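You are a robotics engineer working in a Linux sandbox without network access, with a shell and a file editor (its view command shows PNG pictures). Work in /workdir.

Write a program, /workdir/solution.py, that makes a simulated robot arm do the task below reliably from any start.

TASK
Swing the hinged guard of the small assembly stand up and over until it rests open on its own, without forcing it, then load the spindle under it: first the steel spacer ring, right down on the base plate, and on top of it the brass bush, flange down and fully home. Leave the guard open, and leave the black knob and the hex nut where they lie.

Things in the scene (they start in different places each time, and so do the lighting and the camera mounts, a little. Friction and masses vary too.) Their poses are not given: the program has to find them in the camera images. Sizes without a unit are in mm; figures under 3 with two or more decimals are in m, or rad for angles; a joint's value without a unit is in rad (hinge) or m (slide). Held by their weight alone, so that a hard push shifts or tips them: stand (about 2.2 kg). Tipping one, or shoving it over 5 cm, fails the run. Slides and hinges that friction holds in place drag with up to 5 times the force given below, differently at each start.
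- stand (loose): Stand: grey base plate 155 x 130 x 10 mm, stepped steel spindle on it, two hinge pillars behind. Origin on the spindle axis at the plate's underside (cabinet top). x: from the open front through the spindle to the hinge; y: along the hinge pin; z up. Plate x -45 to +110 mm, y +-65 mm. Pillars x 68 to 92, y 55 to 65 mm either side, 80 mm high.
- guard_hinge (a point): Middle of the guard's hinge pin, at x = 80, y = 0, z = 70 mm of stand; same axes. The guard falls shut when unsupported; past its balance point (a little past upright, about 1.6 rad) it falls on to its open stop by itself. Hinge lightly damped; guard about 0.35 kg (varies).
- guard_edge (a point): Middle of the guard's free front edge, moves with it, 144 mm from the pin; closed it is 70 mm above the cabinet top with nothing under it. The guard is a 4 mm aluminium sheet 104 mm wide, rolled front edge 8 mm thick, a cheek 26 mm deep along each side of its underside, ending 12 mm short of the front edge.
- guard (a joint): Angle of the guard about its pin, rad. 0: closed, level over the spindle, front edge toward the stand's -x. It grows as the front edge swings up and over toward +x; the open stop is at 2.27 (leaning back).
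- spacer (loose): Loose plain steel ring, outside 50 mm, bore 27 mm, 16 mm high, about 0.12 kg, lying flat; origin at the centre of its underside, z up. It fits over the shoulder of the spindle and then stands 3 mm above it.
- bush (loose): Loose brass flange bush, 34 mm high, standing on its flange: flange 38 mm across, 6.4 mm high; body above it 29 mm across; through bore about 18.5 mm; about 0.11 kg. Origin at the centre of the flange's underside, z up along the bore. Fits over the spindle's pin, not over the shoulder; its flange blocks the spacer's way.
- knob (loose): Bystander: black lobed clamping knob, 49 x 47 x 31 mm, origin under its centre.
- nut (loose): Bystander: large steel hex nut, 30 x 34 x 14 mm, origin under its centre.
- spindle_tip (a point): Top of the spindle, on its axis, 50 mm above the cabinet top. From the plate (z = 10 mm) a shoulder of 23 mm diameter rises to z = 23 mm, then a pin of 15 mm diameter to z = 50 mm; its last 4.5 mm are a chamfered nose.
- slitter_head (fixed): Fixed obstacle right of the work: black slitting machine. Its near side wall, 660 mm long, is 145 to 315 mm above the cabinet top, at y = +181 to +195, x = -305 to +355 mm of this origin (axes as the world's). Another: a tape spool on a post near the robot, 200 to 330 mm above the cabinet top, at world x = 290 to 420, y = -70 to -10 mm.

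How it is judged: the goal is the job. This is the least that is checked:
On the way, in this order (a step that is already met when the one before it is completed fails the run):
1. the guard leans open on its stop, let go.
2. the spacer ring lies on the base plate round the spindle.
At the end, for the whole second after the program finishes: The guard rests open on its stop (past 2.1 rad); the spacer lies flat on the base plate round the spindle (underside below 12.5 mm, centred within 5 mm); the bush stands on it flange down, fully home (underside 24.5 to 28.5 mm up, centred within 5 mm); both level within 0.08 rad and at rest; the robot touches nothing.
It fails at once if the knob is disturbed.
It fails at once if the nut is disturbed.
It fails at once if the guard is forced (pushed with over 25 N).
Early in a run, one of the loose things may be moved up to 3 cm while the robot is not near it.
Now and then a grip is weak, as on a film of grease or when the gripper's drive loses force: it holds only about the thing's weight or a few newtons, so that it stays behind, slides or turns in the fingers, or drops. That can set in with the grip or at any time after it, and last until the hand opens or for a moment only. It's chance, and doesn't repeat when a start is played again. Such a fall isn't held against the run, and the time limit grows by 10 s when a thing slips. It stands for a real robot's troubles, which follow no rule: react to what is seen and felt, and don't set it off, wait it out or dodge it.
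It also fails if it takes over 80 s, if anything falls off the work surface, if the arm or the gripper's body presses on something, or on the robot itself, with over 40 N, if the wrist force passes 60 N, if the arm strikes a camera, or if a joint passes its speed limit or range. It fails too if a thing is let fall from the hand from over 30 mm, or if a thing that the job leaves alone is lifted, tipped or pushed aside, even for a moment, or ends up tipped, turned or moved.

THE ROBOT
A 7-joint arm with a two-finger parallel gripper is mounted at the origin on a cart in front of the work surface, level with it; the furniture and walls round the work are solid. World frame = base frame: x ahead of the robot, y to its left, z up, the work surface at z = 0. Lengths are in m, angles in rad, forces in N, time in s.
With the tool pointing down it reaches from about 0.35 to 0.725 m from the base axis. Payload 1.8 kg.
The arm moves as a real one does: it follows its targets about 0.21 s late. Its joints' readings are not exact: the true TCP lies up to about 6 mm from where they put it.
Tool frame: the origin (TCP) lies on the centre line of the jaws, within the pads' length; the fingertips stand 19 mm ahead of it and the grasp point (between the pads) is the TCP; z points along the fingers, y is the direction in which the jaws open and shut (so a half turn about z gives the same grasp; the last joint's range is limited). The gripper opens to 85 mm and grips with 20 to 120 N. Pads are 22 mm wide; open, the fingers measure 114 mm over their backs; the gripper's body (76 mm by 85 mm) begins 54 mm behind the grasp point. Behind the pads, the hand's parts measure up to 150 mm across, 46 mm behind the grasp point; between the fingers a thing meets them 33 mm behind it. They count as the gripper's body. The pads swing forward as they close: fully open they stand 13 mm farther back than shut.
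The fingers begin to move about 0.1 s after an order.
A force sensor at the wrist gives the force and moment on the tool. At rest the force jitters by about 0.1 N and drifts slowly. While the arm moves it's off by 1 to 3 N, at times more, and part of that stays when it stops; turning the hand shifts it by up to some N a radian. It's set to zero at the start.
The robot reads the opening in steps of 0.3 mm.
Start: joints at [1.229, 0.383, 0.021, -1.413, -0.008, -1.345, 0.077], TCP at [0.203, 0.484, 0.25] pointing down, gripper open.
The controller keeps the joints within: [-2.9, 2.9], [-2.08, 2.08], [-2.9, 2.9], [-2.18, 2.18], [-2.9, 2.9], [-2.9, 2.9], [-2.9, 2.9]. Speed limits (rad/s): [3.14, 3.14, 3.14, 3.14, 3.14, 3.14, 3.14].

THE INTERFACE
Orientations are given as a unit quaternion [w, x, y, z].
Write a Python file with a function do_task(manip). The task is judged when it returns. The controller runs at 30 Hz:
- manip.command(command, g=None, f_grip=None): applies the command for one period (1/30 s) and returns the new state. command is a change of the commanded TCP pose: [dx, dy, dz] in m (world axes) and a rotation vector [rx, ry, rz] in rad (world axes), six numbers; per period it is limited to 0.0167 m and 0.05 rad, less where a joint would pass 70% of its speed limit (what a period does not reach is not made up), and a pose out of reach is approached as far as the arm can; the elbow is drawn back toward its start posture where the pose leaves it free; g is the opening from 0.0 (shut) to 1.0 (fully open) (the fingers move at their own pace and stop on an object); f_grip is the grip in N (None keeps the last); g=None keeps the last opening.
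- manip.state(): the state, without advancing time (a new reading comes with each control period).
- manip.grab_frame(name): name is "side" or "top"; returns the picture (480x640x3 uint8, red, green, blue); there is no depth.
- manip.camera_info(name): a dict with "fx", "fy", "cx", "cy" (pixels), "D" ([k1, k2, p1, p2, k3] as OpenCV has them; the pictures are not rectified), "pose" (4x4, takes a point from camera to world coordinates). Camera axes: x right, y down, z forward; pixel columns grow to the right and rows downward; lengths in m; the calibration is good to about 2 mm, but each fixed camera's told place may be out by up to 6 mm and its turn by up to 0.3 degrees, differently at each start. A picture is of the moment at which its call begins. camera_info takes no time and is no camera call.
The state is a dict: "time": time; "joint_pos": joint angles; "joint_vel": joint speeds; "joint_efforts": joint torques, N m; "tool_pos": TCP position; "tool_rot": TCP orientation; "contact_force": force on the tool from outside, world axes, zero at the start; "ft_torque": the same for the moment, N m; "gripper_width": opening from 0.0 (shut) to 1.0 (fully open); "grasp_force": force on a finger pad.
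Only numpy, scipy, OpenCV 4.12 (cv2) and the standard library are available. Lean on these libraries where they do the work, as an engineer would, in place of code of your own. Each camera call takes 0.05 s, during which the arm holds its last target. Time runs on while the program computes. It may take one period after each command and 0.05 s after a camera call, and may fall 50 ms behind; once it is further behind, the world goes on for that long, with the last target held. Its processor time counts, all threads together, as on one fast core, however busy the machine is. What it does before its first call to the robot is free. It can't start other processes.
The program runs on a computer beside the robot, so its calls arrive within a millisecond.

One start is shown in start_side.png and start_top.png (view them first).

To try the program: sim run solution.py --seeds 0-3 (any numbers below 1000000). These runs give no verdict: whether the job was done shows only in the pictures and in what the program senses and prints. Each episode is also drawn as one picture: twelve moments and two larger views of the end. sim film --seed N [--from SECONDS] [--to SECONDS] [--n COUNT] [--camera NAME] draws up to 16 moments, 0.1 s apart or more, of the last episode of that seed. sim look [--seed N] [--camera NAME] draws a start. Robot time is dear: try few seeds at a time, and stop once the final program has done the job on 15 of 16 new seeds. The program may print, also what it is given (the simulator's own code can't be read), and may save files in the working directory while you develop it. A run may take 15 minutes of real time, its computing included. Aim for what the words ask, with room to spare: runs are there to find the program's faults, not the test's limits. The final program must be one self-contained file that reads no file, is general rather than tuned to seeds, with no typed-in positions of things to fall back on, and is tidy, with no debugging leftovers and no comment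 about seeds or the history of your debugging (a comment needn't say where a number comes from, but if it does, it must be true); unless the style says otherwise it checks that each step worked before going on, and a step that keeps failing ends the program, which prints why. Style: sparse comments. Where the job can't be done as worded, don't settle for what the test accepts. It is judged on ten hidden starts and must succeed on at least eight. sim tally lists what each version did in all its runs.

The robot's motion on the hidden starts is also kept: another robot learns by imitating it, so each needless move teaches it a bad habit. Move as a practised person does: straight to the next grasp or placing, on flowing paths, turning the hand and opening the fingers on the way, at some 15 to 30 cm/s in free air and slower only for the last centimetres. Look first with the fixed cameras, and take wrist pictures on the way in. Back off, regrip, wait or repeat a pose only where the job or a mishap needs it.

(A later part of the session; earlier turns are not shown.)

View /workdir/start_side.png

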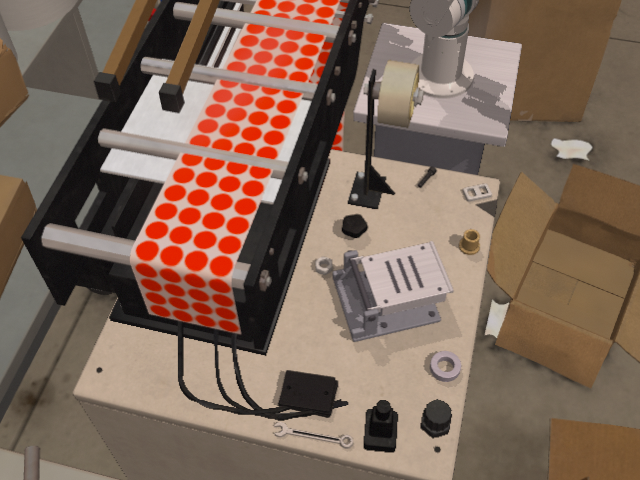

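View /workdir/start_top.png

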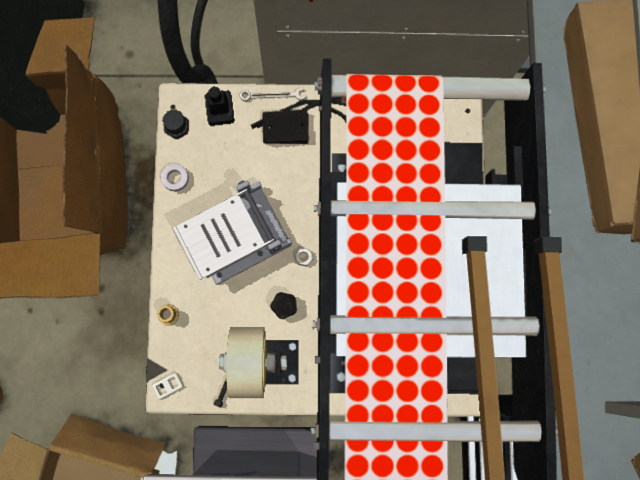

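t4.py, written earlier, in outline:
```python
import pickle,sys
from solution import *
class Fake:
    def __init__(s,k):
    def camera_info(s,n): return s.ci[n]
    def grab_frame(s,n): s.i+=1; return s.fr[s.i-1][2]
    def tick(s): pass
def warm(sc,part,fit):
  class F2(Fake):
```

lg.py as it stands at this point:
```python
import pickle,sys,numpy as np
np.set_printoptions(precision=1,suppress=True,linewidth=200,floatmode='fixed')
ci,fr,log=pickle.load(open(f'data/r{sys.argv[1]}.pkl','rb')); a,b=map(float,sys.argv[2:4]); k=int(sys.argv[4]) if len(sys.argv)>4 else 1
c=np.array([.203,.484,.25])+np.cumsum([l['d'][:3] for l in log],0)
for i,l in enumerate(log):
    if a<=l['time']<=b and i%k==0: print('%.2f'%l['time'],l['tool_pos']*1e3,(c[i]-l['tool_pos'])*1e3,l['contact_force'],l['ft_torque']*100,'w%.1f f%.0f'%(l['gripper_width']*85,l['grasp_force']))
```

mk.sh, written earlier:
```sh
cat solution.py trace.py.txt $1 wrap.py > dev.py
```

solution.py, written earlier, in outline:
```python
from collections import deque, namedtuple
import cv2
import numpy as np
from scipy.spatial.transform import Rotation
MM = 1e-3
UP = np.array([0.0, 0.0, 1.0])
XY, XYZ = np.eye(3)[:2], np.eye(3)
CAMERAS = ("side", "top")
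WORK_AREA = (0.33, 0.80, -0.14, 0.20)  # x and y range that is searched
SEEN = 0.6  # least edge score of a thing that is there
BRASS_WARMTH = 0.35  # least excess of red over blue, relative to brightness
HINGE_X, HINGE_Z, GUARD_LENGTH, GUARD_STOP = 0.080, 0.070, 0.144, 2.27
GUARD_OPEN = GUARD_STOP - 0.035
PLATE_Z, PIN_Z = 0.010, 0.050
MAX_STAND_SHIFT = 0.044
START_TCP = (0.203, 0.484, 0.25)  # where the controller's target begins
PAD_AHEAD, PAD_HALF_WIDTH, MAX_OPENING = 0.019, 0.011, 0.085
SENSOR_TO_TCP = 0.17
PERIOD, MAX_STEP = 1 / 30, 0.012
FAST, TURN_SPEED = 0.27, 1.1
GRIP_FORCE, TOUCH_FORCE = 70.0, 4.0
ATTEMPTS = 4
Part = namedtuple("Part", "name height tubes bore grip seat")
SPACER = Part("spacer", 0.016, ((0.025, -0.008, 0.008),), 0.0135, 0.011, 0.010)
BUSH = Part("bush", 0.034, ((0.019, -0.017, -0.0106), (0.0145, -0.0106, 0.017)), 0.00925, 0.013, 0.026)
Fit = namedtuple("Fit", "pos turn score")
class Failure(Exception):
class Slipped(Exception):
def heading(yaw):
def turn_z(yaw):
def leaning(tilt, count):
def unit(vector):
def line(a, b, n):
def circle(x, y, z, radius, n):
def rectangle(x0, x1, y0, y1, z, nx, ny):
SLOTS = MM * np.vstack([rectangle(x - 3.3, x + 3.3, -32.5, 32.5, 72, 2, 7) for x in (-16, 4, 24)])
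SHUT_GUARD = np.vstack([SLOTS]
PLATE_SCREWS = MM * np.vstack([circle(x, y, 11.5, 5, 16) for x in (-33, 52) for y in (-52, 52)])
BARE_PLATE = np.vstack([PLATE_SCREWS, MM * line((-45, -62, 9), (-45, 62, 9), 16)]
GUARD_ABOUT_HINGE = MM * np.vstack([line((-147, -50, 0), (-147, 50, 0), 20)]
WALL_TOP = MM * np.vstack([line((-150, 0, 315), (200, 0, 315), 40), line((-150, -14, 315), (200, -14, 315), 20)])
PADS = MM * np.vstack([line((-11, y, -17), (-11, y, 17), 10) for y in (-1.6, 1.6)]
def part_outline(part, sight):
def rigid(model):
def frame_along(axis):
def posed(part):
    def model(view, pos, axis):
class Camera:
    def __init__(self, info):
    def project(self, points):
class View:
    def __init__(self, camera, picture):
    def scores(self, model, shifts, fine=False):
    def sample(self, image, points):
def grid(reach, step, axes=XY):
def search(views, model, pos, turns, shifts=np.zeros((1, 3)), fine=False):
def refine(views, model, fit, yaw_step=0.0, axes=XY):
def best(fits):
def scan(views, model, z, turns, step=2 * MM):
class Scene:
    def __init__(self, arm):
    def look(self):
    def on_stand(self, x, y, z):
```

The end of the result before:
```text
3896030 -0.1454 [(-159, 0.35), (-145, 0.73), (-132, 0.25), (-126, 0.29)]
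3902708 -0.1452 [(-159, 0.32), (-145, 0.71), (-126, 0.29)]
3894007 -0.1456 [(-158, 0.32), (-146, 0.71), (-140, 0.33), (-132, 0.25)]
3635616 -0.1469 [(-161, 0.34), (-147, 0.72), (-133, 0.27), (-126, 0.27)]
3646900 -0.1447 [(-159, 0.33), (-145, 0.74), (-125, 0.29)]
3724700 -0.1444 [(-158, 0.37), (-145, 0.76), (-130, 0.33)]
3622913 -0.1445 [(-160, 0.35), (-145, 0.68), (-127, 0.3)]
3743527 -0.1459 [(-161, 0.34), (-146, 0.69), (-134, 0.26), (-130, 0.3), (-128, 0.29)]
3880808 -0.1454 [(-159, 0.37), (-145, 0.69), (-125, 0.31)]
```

```bash
cd /workdir; sh mk.sh; sim run dev.py --seeds 8; sim run dev.py --seeds 5; sim run dev.py --seeds 10-13
```

```text
seed 8: ran (22.27 s, 0.28 s of it while the program computed)
  peaks (forces smoothed over 0.04 s; joint_speed as a share of its limit): {'wrist_N': 10.41, 'joint_speed': 0.35}
  printed:
      3.7 track_shut_stand [604.1  40.1  -4. ] -1.027 0.86
      4.5 track_shut_stand [603.9  40.9  -4. ] -1.027 0.85
      5.0 survey wall -146.1 room 12.3
      8.4 track_open_stand [603.4  41.1  -4. ] -1.023 0.62
      8.4 guard_angle 2.262
      8.5 track_part spacer [671.8 105.    4. ] [0. 0. 1.] 0.83
      8.5 track_part bush [452.  103.3  13. ] [0. 0. 1.] 0.86
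     10.0 track_open_stand [603.4  41.1  -4. ] -1.023 0.84
     10.0 track_part spacer [671.8 105.    4. ] [0. 0. 1.] 0.69
     11.5 pick [  1.3  -0.  -12. ] turn -2.46 w 46.7
     14.6 lower_to_touch gap 0.3 at [603.3  43.1]
     15.9 track_open_stand [603.6  40.9  -4. ] -1.027 0.89
     15.9 is_home spacer True [ 1.5  0.  -0.5] 0.77
     16.0 track_part bush [452.  103.3  13. ] [0. 0. 1.] 0.80
     17.3 pick [  0.   -0.  -13.8] turn -1.03 w 26.6
     19.7 lower_to_touch gap -0.6 at [603.4  42.9]
     20.9 track_open_stand [603.4  40.9  -4. ] -1.023 0.80
     20.9 is_home bush True [ 0.8 -0.5 -1. ] 0.88
     21.0 guard_angle 2.262
    rec 3635616
seed 8 drawn, picture: /workdir/pics/film_54_8.png
1 run
seed 5: ran (23.93 s, 0.3 s of it while the program computed)
  peaks (forces smoothed over 0.04 s; joint_speed as a share of its limit): {'wrist_N': 13.67, 'joint_speed': 0.34}
  printed:
      3.8 track_shut_stand [583.   -3.7  -5.5] -1.037 0.87
      4.6 track_shut_stand [583.2  -3.7  -4.5] -1.037 0.87
      5.1 survey wall -145.7 room -33.1
      8.5 track_open_stand [583.   -3.   -4.5] -1.033 0.81
      8.6 guard_angle 2.037
      8.8 track_open_stand [583.5  -2.2  -4.5] -1.043 0.72
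      8.8 guard_angle 2.037
      8.8 track_part spacer [454.8  88.5   3.5] [0. 0. 1.] 0.83
      8.9 track_part bush [670.8 113.5  12.5] [0. 0. 1.] 0.86
     11.7 draw_stand_clear 33.9
     12.4 track_open_stand [583.   32.8  -4.5] -1.05 0.86
     12.4 guard_angle 2.262
     12.5 track_part spacer [454.8  88.5   3.5] [0. 0. 1.] 0.85
     12.5 track_part bush [670.8 113.5  12.5] [0. 0. 1.] 0.85
     12.5 track_part spacer [454.8  88.5   3.5] [0. 0. 1.] 0.85
     14.0 pick [ -0.5  -0.  -12.4] turn -1.05 w 47.4
     16.7 lower_to_touch gap -0.5 at [583.5  32.7]
     17.8 track_open_stand [582.8  32.8  -4.5] -1.05 0.76
     17.9 is_home spacer True [ 3.5 -0.3  2.5] 0.55
     17.9 track_part bush [670.8 113.5  12.5] [0. 0. 1.] 0.85
     19.3 pick [  0.1  -0.  -14.1] turn -1.05 w 26.6
     21.4 lower_to_touch gap 0.2 at [582.6  32.9]
     22.6 track_open_stand [583.   32.8  -4.5] -1.05 0.75
     22.6 is_home bush True [ 0.  -0.5 -1. ] 0.87
     22.6 guard_angle 2.262
    rec 3646900
seed 5 drawn, picture: /workdir/pics/film_55_5.png
1 run
seed 10: ran (20.87 s, 0.33 s of it while the program computed)
  peaks (forces smoothed over 0.04 s; joint_speed as a share of its limit): {'wrist_N': 10.32, 'joint_speed': 0.39}
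  printed:
      3.7 track_shut_stand [576.8  12.   -5.2] -0.925 0.86
      4.5 track_shut_stand [576.8  12.   -4.2] -0.925 0.86
      5.0 survey wall -147.0 room -10.2
      8.5 track_open_stand [576.5  13.   -4.2] -0.918 0.59
      8.5 guard_angle 2.25
      8.5 track_part spacer [674.2 118.2   3.8] [0. 0. 1.] 0.85
      8.6 track_part bush [461.8 123.5  12.8] [0. 0. 1.] 0.84
      9.2 track_open_stand [577.   13.   -4.2] -0.925 0.78
      9.2 track_part spacer [674.2 118.2   3.8] [0. 0. 1.] 0.73
     10.6 pick [ -0.1  -0.  -12.4] turn -0.92 w 46.9
     13.2 lower_to_touch gap 0.4 at [577.3  13.1]
     14.5 track_open_stand [576.8  13.   -4.2] -0.921 0.83
     14.6 is_home spacer True [ 2.5 -0.3  2.2] 0.71
     14.6 track_part bush [461.8 123.5  12.8] [0. 0. 1.] 0.89
     16.0 pick [ -0.3  -0.  -14. ] turn -0.92 w 26.3
     18.3 lower_to_touch gap -0.5 at [577.  13.]
     19.5 track_open_stand [576.8  13.   -4.2] -0.921 0.64
     19.5 is_home bush True [ 1.  -1.  -0.8] 0.91
     19.6 guard_angle 2.25
    rec 3773018
seed 11: ran (25.84 s, 0.38 s of it while the program computed)
  peaks (forces smoothed over 0.04 s; joint_speed as a share of its limit): {'wrist_N': 11.99, 'joint_speed': 0.41}
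  printed:
      3.8 track_shut_stand [600.1 -18.9  -5.5] -0.84 0.87
      4.8 track_shut_stand [599.4 -18.1  -5.2] -0.84 0.87
      5.3 survey wall -147.1 room -34.3
      8.7 track_open_stand [599.4 -18.1  -5.2] -0.84 0.87
      8.7 guard_angle 1.987
      8.9 track_open_stand [598.1 -18.6  -5.2] -0.843 0.67
      8.9 guard_angle 1.987
      9.0 track_part spacer [692.  106.7   2.8] [0. 0. 1.] 0.80
      9.0 track_part bush [455.5 103.5  11.8] [0. 0. 1.] 0.78
     11.9 draw_stand_clear 37.0
     12.7 track_open_stand [594.7  21.6  -5.2] -0.833 0.75
     12.7 guard_angle 2.275
     12.8 track_part spacer [692.  106.7   2.8] [0. 0. 1.] 0.80
     12.8 track_part bush [455.5 103.5  11.8] [0. 0. 1.] 0.77
     12.8 track_part spacer [692.  106.7   2.8] [0. 0. 1.] 0.80
     14.9 pick [ -0.2  -0.  -12.3] turn -0.83 w 46.7
     17.2 lower_to_touch gap 12.8 at [595.2  21.5]
     18.2 lower_to_touch gap 0.5 at [598.1  24.8]
     19.5 track_open_stand [594.5  21.4  -5.2] -0.837 0.80
     19.5 is_home spacer True [3.8 2.5 0.5] 0.78
     19.5 track_part bush [455.5 103.5  11.8] [0. 0. 1.] 0.86
     20.9 pick [ -0.2  -0.  -14. ] turn -0.84 w 26.6
     23.3 lower_to_touch gap -0.6 at [595.2  23. ]
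     24.5 track_open_stand [594.5  21.6  -5.2] -0.833 0.62
     24.5 is_home bush True [ 0.2 -0.5 -1. ] 0.87
     24.5 guard_angle 2.275
    rec 3656080
seed 12: ran (24.17 s, 0.3 s of it while the program computed)
  peaks (forces smoothed over 0.04 s; joint_speed as a share of its limit): {'wrist_N': 10.31, 'joint_speed': 0.39}
  printed:
      3.7 track_shut_stand [578.1   6.3  -5.2] -0.93 0.87
      4.5 track_shut_stand [577.9   6.5  -4.2] -0.934 0.87
      5.0 survey wall -144.5 room -18.8
      8.5 track_open_stand [577.6   7.3  -4.2] -0.928 0.62
      8.5 guard_angle 2.175
      8.7 track_open_stand [577.9   7.3  -4.2] -0.928 0.75
      8.7 guard_angle 2.175
      8.8 track_part spacer [700.  113.5   3.8] [0. 0. 1.] 0.83
      8.8 track_part bush [439.3 127.2  12.8] [0. 0. 1.] 0.84
     11.4 draw_stand_clear 19.6
     12.2 track_open_stand [575.4  26.2  -4.2] -0.944 0.90
     12.2 guard_angle 2.262
     12.2 track_part spacer [700.  113.5   3.8] [0. 0. 1.] 0.80
     12.3 track_part bush [439.3 127.2  12.8] [0. 0. 1.] 0.83
     12.3 track_part spacer [700.  113.5   3.8] [0. 0. 1.] 0.80
     13.7 pick [ -0.1  -0.  -12.4] turn -0.94 w 46.7
     16.4 lower_to_touch gap 0.5 at [575.7  26.4]
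     17.7 track_open_stand [575.4  26.2  -4.2] -0.944 0.90
     17.7 is_home spacer True [ 3.  -0.5  3.2] 0.67
     17.8 track_part bush [439.3 127.2  12.8] [0. 0. 1.] 0.84
     19.1 pick [ -0.1  -0.  -14. ] turn -0.94 w 26.6
     21.6 lower_to_touch gap -1.3 at [575.7  26.1]
     22.8 track_open_stand [575.2  26.2  -4.2] -0.941 0.74
     22.8 is_home bush True [ 0.8 -0.8 -0.8] 0.88
     22.9 guard_angle 2.275
    rec 3692798
seed 13: ran (26.39 s, 0.36 s of it while the program computed)
  peaks (forces smoothed over 0.04 s; joint_speed as a share of its limit): {'wrist_N': 16.01, 'joint_speed': 0.37}
  printed:
      3.8 track_shut_stand [582.8  -3.7  -4.5] -0.955 0.87
      4.7 track_shut_stand [582.5  -3.2  -4. ] -0.955 0.87
      5.2 survey wall -145.2 room -29.0
      8.5 track_open_stand [582.   -2.5  -4. ] -0.955 0.82
      8.6 guard_angle 2.075
      8.8 track_open_stand [582.3  -2.2  -4. ] -0.958 0.81
      8.8 guard_angle 2.075
      8.8 track_part spacer [433.2 128.2   4. ] [0. 0. 1.] 0.75
      8.9 track_part bush [703.8  82.3  13. ] [0. 0. 1.] 0.87
     11.7 draw_stand_clear 30.2
     12.6 track_open_stand [580.7  31.3  -4. ] -0.965 0.88
     12.6 guard_angle 2.275
     12.6 track_part spacer [433.2 128.2   4. ] [0. 0. 1.] 0.82
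     12.7 track_part bush [703.8  82.3  13. ] [0. 0. 1.] 0.87
     12.7 track_part spacer [433.2 128.2   4. ] [0. 0. 1.] 0.82
     14.1 pick [ -0.5  -0.  -12.2] turn -0.96 w 46.7
     16.6 lower_to_touch gap 11.9 at [580.9  31.1]
     17.1 lower_to_touch gap 12.3 at [582.2  31. ]
     18.0 lower_to_touch gap 12.1 at [582.3  36. ]
     19.0 lower_to_touch gap -0.6 at [579.   34.6]
     20.2 track_open_stand [581.   31.3  -4. ] -0.965 0.81
     20.3 is_home spacer True [1.  1.8 0.8] 0.76
     20.3 track_part bush [703.8  82.3  13. ] [0. 0. 1.] 0.85
     21.7 pick [  0.1  -0.  -14.1] turn -0.96 w 26.3
     23.9 lower_to_touch gap 0.4 at [580.8  31.6]
     25.0 track_open_stand [580.7  31.3  -4. ] -0.961 0.75
     25.1 is_home bush True [ 0.5  0.  -0.8] 0.90
     25.1 guard_angle 2.275
    rec 3884487
seed 10 drawn, picture: /workdir/pics/film_59_10.png
seed 11 drawn, picture: /workdir/pics/film_59_11.png
seed 12 drawn, picture: /workdir/pics/film_59_12.png
seed 13 drawn, picture: /workdir/pics/film_59_13.png
4 run
```

```bash
cd /workdir; cat > t6.py <<'E'
from t4 import *
import solution
TIP=MM*np.vstack([circle(0,0,50,4.5,16)]); SH=MM*np.vstack([circle(0,0,23,11.5,24)])
acc={0:[],1:[]}
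for k in '3896030 3902708 3894007 3635616 3646900 3773018 3656080 3692798 3884487'.split():
    a=Fake(k); sc=Scene(a); sc.look(); sc.register(1); sc.track_shut_stand(); sc.look(); sc.register(.7); sc.track_shut_stand(); sc.survey()
    R=turn_z(sc.stand.turn)
    ring=[refine([v],posed(SPACER),Fit(sc.parts[SPACER],UP,0)).pos-sc.parts[SPACER] for v in sc.first_views]
    while a.i<len(a.fr)-4: sc.look(); sc.track_open_stand()
    for j,v in enumerate(sc.views):
        X,Y=np.meshgrid(np.arange(-25,25,.1),np.arange(25,-25,-.1)); uv=v.camera.project(sc.on_stand(0,0,0)+np.dstack([X,Y,X*0+(50 if j else 23)])/1e3).astype('f')
        if j==0 or refine([v],rigid(PLATE_SCREWS),sc.stand).score>.7: acc[j].append(cv2.remap(a.fr[a.i-2+j][2],uv[...,0],uv[...,1],cv2.INTER_CUBIC))
    sc.look(); sc.track_open_stand(); t=a.fr[a.i-1][1]['time']
    rel=[l for l,n in zip(a.log,a.log[1:]) if l['time']<t and l['g']==0 and n['g']>.5][-1]['tool_pos']-sc.stand.pos
    st=[refine([v],rigid(PLATE_SCREWS),sc.stand,.01) for v in sc.views]
    sc.look(); sc.track_open_stand()
    OUT=circle(0,0,.026,.025,48)
    o=[refine([v],rigid(OUT),Fit(sc.stand.pos,0,0)) for v in sc.views]; b=[refine([v],posed(BUSH),Fit(sc.home(BUSH),UP,0)) for v in sc.views]
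    f=lambda p:(p[:2]*1e3).round(1)
    print(k,'pick',f(sc.parts[SPACER]).round(),'s/t',f(ring[0]),f(ring[1]),'| screws',*[f(x.pos-sc.stand.pos) for x in st],'| rel',f(rel),'ring',*[f(x.pos-sc.stand.pos) for x in o],'bush',*[f(x.pos-sc.stand.pos) for x in b])
A=np.hstack([np.mean(acc[j],0) for j in(0,1)]).astype(np.uint8)
cv2.circle(A,(250,250),115,(255,0,0));cv2.circle(A,(750,250),75,(255,0,0));cv2.circle(A,(750,250),2,(255,0,0)); cv2.imwrite('pics/z.png',A[...,::-1])
E
python3 t6.py; python3 lg.py 3884487 16.4 19.1 1
```

View /workdir/pics/z.png

```text
3896030 pick [680. 112.] s/t [0.2 0. ] [-1.   0.5] | screws [0.8 0.5] [-0.5 -0.3] | rel [ 0.1 -0. ] ring [0.5 1.3] [-2.5 -3.8] bush [ 1.5 -0.3] [ 0.5 -0.3]
3902708 pick [441. 127.] s/t [-0.2  0. ] [ 1.2 -0.3] | screws [0.2 1.2] [ 0.  -0.3] | rel [-1.   4.3] ring [-0.2  3.8] [-3.5 -0.5] bush [0.  0.3] [-0.5 -0.8]
3894007 pick [475. 124.] s/t [0. 0.] [ 1. -1.] | screws [0.  0.2] [ 0.  -0.8] | rel [0.5 0.3] ring [ 1.8 -0.3] [-2.  -3.3] bush [1.8 0.3] [ 1.5 -0.3]
3635616 pick [672. 105.] s/t [0.2 0.8] [-0.2 -0.3] | screws [0.5 0.2] [ 0.  -0.3] | rel [-0.3  2.2] ring [2.5 1.3] [-3.2 -2.8] bush [ 1.5 -0.3] [ 0.5 -1. ]
3646900 pick [436. 103.] s/t [-0.2  0. ] [ 0.2 -0.5] | screws [0.5 0.2] [-0.5 -0.3] | rel [ 0.8 -0.1] ring [2.  0.5] [ 2.  -0.8] bush [0.8 0. ] [ 0.  -0.8]
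3773018 pick [674. 118.] s/t [0.  0.3] [ 0.2 -0.8] | screws [0.2 0.5] [-0.2 -0.5] | rel [0.5 0.1] ring [ 1.  -0.3] [-3.8  3.8] bush [ 1.5 -0.5] [ 1.  -1.3]
3656080 pick [692. 107.] s/t [0.2 0.5] [ 0. -1.] | screws [3.8 3.2] [-2. -3.] | rel [-0.  43.4] ring [-3.  -3.8] [-3.8 -3.8] bush [-2.5  2.3] [-3.8  1.8]
3692798 pick [680. 104.] s/t [-0.2  0.8] [ 0.8 -1.3] | screws [0.2 0.2] [ 0.2 -0.5] | rel [0.3 0.4] ring [ 1.8 -1.3] [-3.8  3.8] bush [ 1.  -0.5] [ 0.8 -1.5]
3884487 pick [433. 128.] s/t [-0.2  0. ] [0.5 0.5] | screws [0.  0.7] [ 0.2 -0.3] | rel [-2.   3.1] ring [0.2 1.5] [0.2 1.5] bush [0.8 0.3] [ 0.5 -0.3]
16.43 [580.9  31.1  46.2] [  0.1  -0.2 -10.3] [ 0.2 -0.6 -1.5] [-0.1  0.5 -0.1] w46.7 f75
16.46 [580.8  31.1  44.5] [  0.1  -0.2 -10.3] [ 1.0 -0.4 -1.6] [-0.3  1.3  1.2] w46.7 f75
16.49 [580.9  31.1  42.8] [  0.1  -0.1 -10.3] [ 0.6 -0.2 -1.8] [0.2 1.3 0.6] w46.7 f75
16.52 [580.9  31.1  41.1] [  0.1  -0.2 -10.3] [ 0.1 -0.0 -1.7] [ 1.4  1.3 -0.5] w46.7 f75
16.56 [580.9  31.2  39.5] [  0.1  -0.2 -10.3] [ 0.7 -0.8 -1.3] [ 0.4  0.5 -0.1] w46.7 f75
16.59 [580.9  31.1  38.1] [  0.1  -0.2 -10.6] [-0.4 -0.9  6.0] [19.3 29.1  1.6] w46.7 f76
16.62 [581.5  31.1  37.8] [-0.5 -0.2  0.3] [-1.8 -0.4  9.5] [24.5 45.1  0.9] w46.7 f76
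16.66 [582.2  31.0  37.6] [-1.2 -0.1  0.5] [-1.9  0.1 16.9] [32.9 71.4  2.0] w46.7 f77
16.69 [582.5  31.0  37.7] [-1.5 -0.1  0.3] [-1.8 -0.7 15.7] [18.8 63.5  0.1] w46.7 f77
16.73 [582.7  31.1  37.9] [-1.7 -0.2  0.2] [-1.2 -1.1 16.0] [13.3 58.6  2.3] w46.7 f77
16.76 [582.8  31.2  37.9] [-1.8 -0.3  0.1] [-1.4 -1.5 16.3] [ 5.2 59.0  2.3] w46.7 f77
16.79 [582.8  31.2  38.0] [-1.8 -0.3  0.0] [-0.9 -1.5 14.8] [ 0.6 47.0  1.6] w46.7 f77
16.82 [582.7  31.2  38.1] [-1.8 -0.3 -0.0] [-0.2 -1.2 13.4] [ 4.0 30.1  0.6] w46.7 f77
16.86 [582.7  31.2  38.1] [-1.9  1.7  3.0] [ 0.6 -0.8 12.3] [ 8.0 15.5  0.4] w46.7 f77
16.89 [582.6  31.1  38.1] [-1.8  1.7  3.0] [ 1.3 -0.7 11.8] [15.1  5.3  0.1] w46.7 f77
16.93 [582.6  31.1  38.2] [-1.8  1.7  2.9] [ 1.6 -0.8 10.7] [15.2  4.3  0.2] w46.7 f76
16.96 [582.6  31.0  38.3] [-1.7  1.8  2.8] [ 1.1 -0.7  8.1] [13.6  2.9  0.0] w46.7 f76
16.99 [582.6  31.0  38.3] [-1.7  1.8  2.8] [ 1.1 -0.7  7.2] [10.6  2.2  0.2] w46.7 f76
17.02 [582.6  31.1  38.4] [-1.7  1.8  2.7] [ 1.1 -0.7  5.9] [8.1 2.6 0.4] w46.7 f76
17.06 [582.5  31.0  38.4] [-1.7  1.8  2.7] [ 1.6 -0.8  5.2] [  7.1 -10.2   0.1] w46.7 f76
17.09 [582.4  31.0  38.4] [-1.6  1.8  2.6] [ 1.5 -0.6  4.4] [  7.0 -12.3   0.0] w46.7 f76
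17.12 [582.2  31.0  38.4] [-1.4  1.9  1.0] [ 1.5 -1.1  3.9] [  5.0 -14.8   0.3] w46.7 f76
17.16 [581.9  31.0  38.5] [-1.0  1.9 -0.0] [ 1.4 -0.7  3.0] [  5.0 -12.9  -0.9] w46.7 f76
17.19 [581.4  31.1  38.4] [-0.6  1.8  0.0] [ 0.7 -0.7  3.1] [ 4.5 -8.1 -0.5] w46.7 f76
17.23 [581.3  31.0  38.4] [-0.5  1.8  0.1] [ 1.1 -0.7  3.4] [  4.9 -10.3  -1.1] w46.7 f76
17.26 [581.3  31.0  38.4] [-0.5  1.8  0.1] [ 1.3 -0.7  3.2] [  4.7 -11.2  -0.5] w46.7 f76
17.29 [581.3  31.0  38.4] [-0.5  1.8  0.0] [ 1.4 -0.7  3.2] [  5.0 -12.3  -0.1] w46.7 f76
17.32 [581.3  31.0  38.4] [-0.4  1.8  0.1] [ 1.4 -0.5  3.2] [  4.6 -12.6  -0.9] w46.7 f76
17.36 [581.3  31.0  38.4] [-0.5  1.8  0.1] [ 1.4 -0.7  3.3] [  4.4 -11.7  -1.1] w46.7 f76
17.39 [581.3  31.0  38.4] [-0.9  2.3  3.0] [ 1.4 -0.9  3.3] [  3.8 -12.8  -0.9] w46.7 f76
17.43 [581.3  31.1  38.4] [-0.9  2.3  3.0] [ 1.4 -1.1  3.2] [ -1.1 -12.2  -0.8] w46.7 f76
17.46 [581.1  31.2  38.4] [-0.7  2.1  3.0] [ 1.1 -1.5  1.8] [ -3.3 -11.3   0.5] w46.7 f76
17.49 [580.4  31.8  38.4] [0.0 1.5 3.0] [ 0.7 -1.5 -0.8] [-4.8 -0.7 -0.1] w46.7 f75
17.52 [579.6  32.9  38.3] [0.8 0.5 3.1] [ 0.0 -1.1 -2.0] [ 0.1  1.3 -0.2] w46.7 f75
17.56 [578.9  33.8  38.4] [ 1.5 -0.4  3.0] [ 0.8 -0.9 -1.9] [3.4 1.6 0.6] w46.7 f75
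17.59 [578.5  34.2  38.8] [ 1.9 -0.9  2.6] [ 0.6 -0.7 -1.9] [ 0.4  1.1 -0.3] w46.7 f75
17.62 [578.2  34.6  39.2] [ 2.2 -1.2  2.2] [ 0.5 -1.4 -1.3] [-2.6  2.7 -0.4] w46.7 f75
17.66 [578.4  35.3  39.6] [ 2.0 -2.0  0.1] [ 0.4 -0.3 -1.5] [1.1 0.7 0.3] w46.7 f75
17.69 [578.6  36.0  39.9] [ 1.9 -2.7 -1.8] [ 0.4 -0.4 -1.7] [3.7 0.4 0.4] w46.7 f75
17.73 [578.6  36.3  40.1] [ 1.8 -3.0 -3.7] [ 0.8 -1.1 -1.6] [ 1.2 -0.1  0.3] w46.7 f75
17.76 [578.7  36.6  40.0] [ 1.7 -3.3 -5.3] [ 0.6 -1.6 -1.5] [-2.2  1.1  0.2] w46.7 f75
17.79 [578.9  37.3  39.9] [ 1.5 -4.0 -6.9] [ 0.4 -1.1 -2.0] [ 5.0  2.5 -0.0] w46.7 f75
17.82 [579.3  37.3  39.9] [ 1.1 -3.9 -8.5] [-1.1 -0.8 -1.8] [ 5.5  5.6 -0.5] w46.7 f75
17.86 [580.4  36.7  40.0] [ -0.0  -3.3 -10.3] [ 0.1 -1.5 -1.0] [-1.2 -1.3  0.4] w46.7 f75
17.89 [581.5  36.2  39.9] [ -1.0  -2.9 -11.9] [ 0.6 -1.4 -0.7] [-1.6 -0.5 -0.2] w46.7 f75
17.93 [582.2  36.1  39.1] [ -1.7  -2.7 -12.7] [ 0.1 -1.4 -1.1] [-2.3 -2.1 -0.7] w46.7 f75
17.96 [582.3  36.0  38.3] [ -1.9  -2.7 -13.6] [0.6 0.0 6.7] [15.1  9.6 -1.3] w46.7 f76
17.99 [582.3  36.0  38.0] [-1.9 -2.7 -1.3] [-1.4  0.3 11.9] [14.6 50.1 -2.7] w46.7 f77
18.02 [582.4  36.0  37.7] [-1.9 -2.7  0.6] [-3.4  0.7 17.5] [ 3.6 88.6 -3.0] w46.7 f77
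18.06 [582.4  35.7  37.4] [-2.0 -2.4  0.9] [-1.9 -1.0  4.1] [-10.3  74.5  -1.6] w46.7 f75
18.09 [581.8  35.4  35.5] [-1.4 -2.0  2.8] [ 1.0 -1.8 -1.9] [-8.8  0.7  0.1] w46.7 f75
18.12 [580.9  35.7  34.9] [-0.4 -2.4  3.4] [ 0.6 -0.2 -3.8] [ 8.0  0.9 -0.1] w46.7 f75
18.16 [580.4  34.8  35.7] [ 0.0 -1.4  2.6] [ 0.3 -0.5 -0.7] [11.9 10.8 -1.5] w46.7 f75
18.19 [581.1  32.6  35.6] [-0.7  0.8  2.7] [ 1.9 -3.4 -1.8] [-17.6  -3.0   0.5] w46.7 f75
18.23 [581.1  33.0  35.3] [-2.1  0.9  3.4] [ 0.1 -1.2 -3.0] [-5.0 -0.6  0.1] w46.7 f75
18.26 [580.5  33.7  35.4] [-1.4  0.3  3.2] [ 1.0  0.9 -2.1] [23.2  0.6 -0.3] w46.7 f75
18.29 [579.8  31.9  35.5] [-0.8  2.1  3.2] [ 0.5 -1.4 -1.6] [-5.0  0.8  0.5] w46.7 f75
18.32 [579.7  32.6  35.5] [-0.6  1.3  3.1] [ 0.5 -0.3 -1.8] [0.2 2.4 0.2] w46.7 f75
18.36 [579.5  33.4  35.8] [-0.4  0.6  2.9] [ 0.5  0.7 -2.2] [11.5  2.4 -0.8] w46.7 f75
18.39 [579.4  32.9  36.1] [-0.3  1.0  2.5] [ 0.5 -0.1 -1.9] [-0.0  1.1 -0.2] w46.7 f75
18.43 [579.4  32.7  36.7] [-0.4  1.3  1.9] [ 1.1 -1.2 -1.9] [-6.4 -0.4 -0.0] w46.7 f75
18.46 [579.5  33.3  37.1] [-0.4  0.7  1.5] [ 1.1 -0.2 -2.0] [ 3.5 -0.6 -0.3] w46.7 f75
18.49 [579.4  33.6  37.3] [-0.3  0.3 -0.4] [ 0.5 -0.7 -2.1] [3.9 1.7 0.1] w46.7 f75
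18.52 [579.4  33.4  37.7] [-0.4  0.5 -2.4] [ 0.8 -1.1 -2.2] [-0.7  1.2 -0.3] w46.7 f75
18.56 [579.5  33.4  38.0] [-0.5  0.6 -4.4] [ 0.7 -1.4 -1.6] [-2.2 -0.3 -0.1] w46.7 f75
18.59 [579.5  33.7  37.9] [-0.4  0.3 -5.9] [ 0.4 -0.7 -1.4] [ 1.3 -0.1 -0.3] w46.7 f75
18.62 [579.4  33.9  37.6] [-0.3  0.0 -7.3] [ 0.8 -1.0 -2.0] [0.3 1.6 0.7] w46.7 f75
18.66 [579.2  34.1  37.3] [-0.2 -0.2 -8.6] [ 0.9 -0.9 -2.0] [ 1.3  2.6 -0.2] w46.7 f75
18.69 [579.1  34.2  37.0] [ -0.1  -0.3 -10.1] [ 1.1 -0.9 -2.0] [1.8 1.5 0.4] w46.7 f75
18.73 [579.1  34.2  36.7] [ -0.1  -0.2 -11.4] [ 0.8 -1.1 -1.3] [ 0.3  1.1 -0.0] w46.7 f75
18.76 [579.2  34.2  35.8] [ -0.1  -0.3 -11.4] [ 0.8 -0.9 -0.8] [0.0 2.1 0.1] w46.7 f75
18.79 [579.2  34.4  34.4] [ -0.2  -0.5 -10.8] [ 0.9 -1.2 -0.5] [ 0.3  0.1 -0.2] w46.7 f75
18.82 [579.2  34.6  32.8] [ -0.1  -0.6 -10.0] [ 0.7 -1.4 -1.5] [ 0.0 -0.4  0.4] w46.7 f75
18.86 [579.1  34.8  31.1] [-0.0 -0.8 -9.2] [ 1.0 -1.2 -1.7] [ 0.6  1.4 -0.2] w46.7 f75
18.89 [579.0  34.8  29.6] [ 0.0 -0.9 -8.5] [ 0.3 -1.0 -1.4] [0.7 1.4 0.0] w46.7 f75
18.93 [579.0  34.8  28.1] [ 0.1 -0.8 -7.8] [ 0.9 -0.8 -2.6] [0.9 1.1 0.3] w46.7 f75
18.96 [579.0  34.8  26.8] [ 0.1 -0.8 -7.3] [ 0.4 -1.6 -2.4] [ 0.9  0.7 -0.6] w46.7 f75
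18.99 [579.0  34.6  25.6] [ 0.1 -0.7 -6.9] [ 0.5 -0.7  8.2] [20.9  1.5 -0.8] w46.7 f77
19.02 [579.5  34.4  25.6] [-0.5 -0.5 -0.1] [ 0.0 -1.0  5.5] [ 9.1 25.7 -1.6] w46.7 f76
19.06 [579.9  34.2  25.6] [-0.8 -0.3  0.0] [-0.7 -0.4  9.9] [ 7.2 43.4 -0.9] w46.7 f76
19.09 [579.9  34.2  25.5] [-0.9 -0.3  0.1] [-0.8 -1.2  9.6] [ 0.1 34.4 -1.5] w46.7 f76
```

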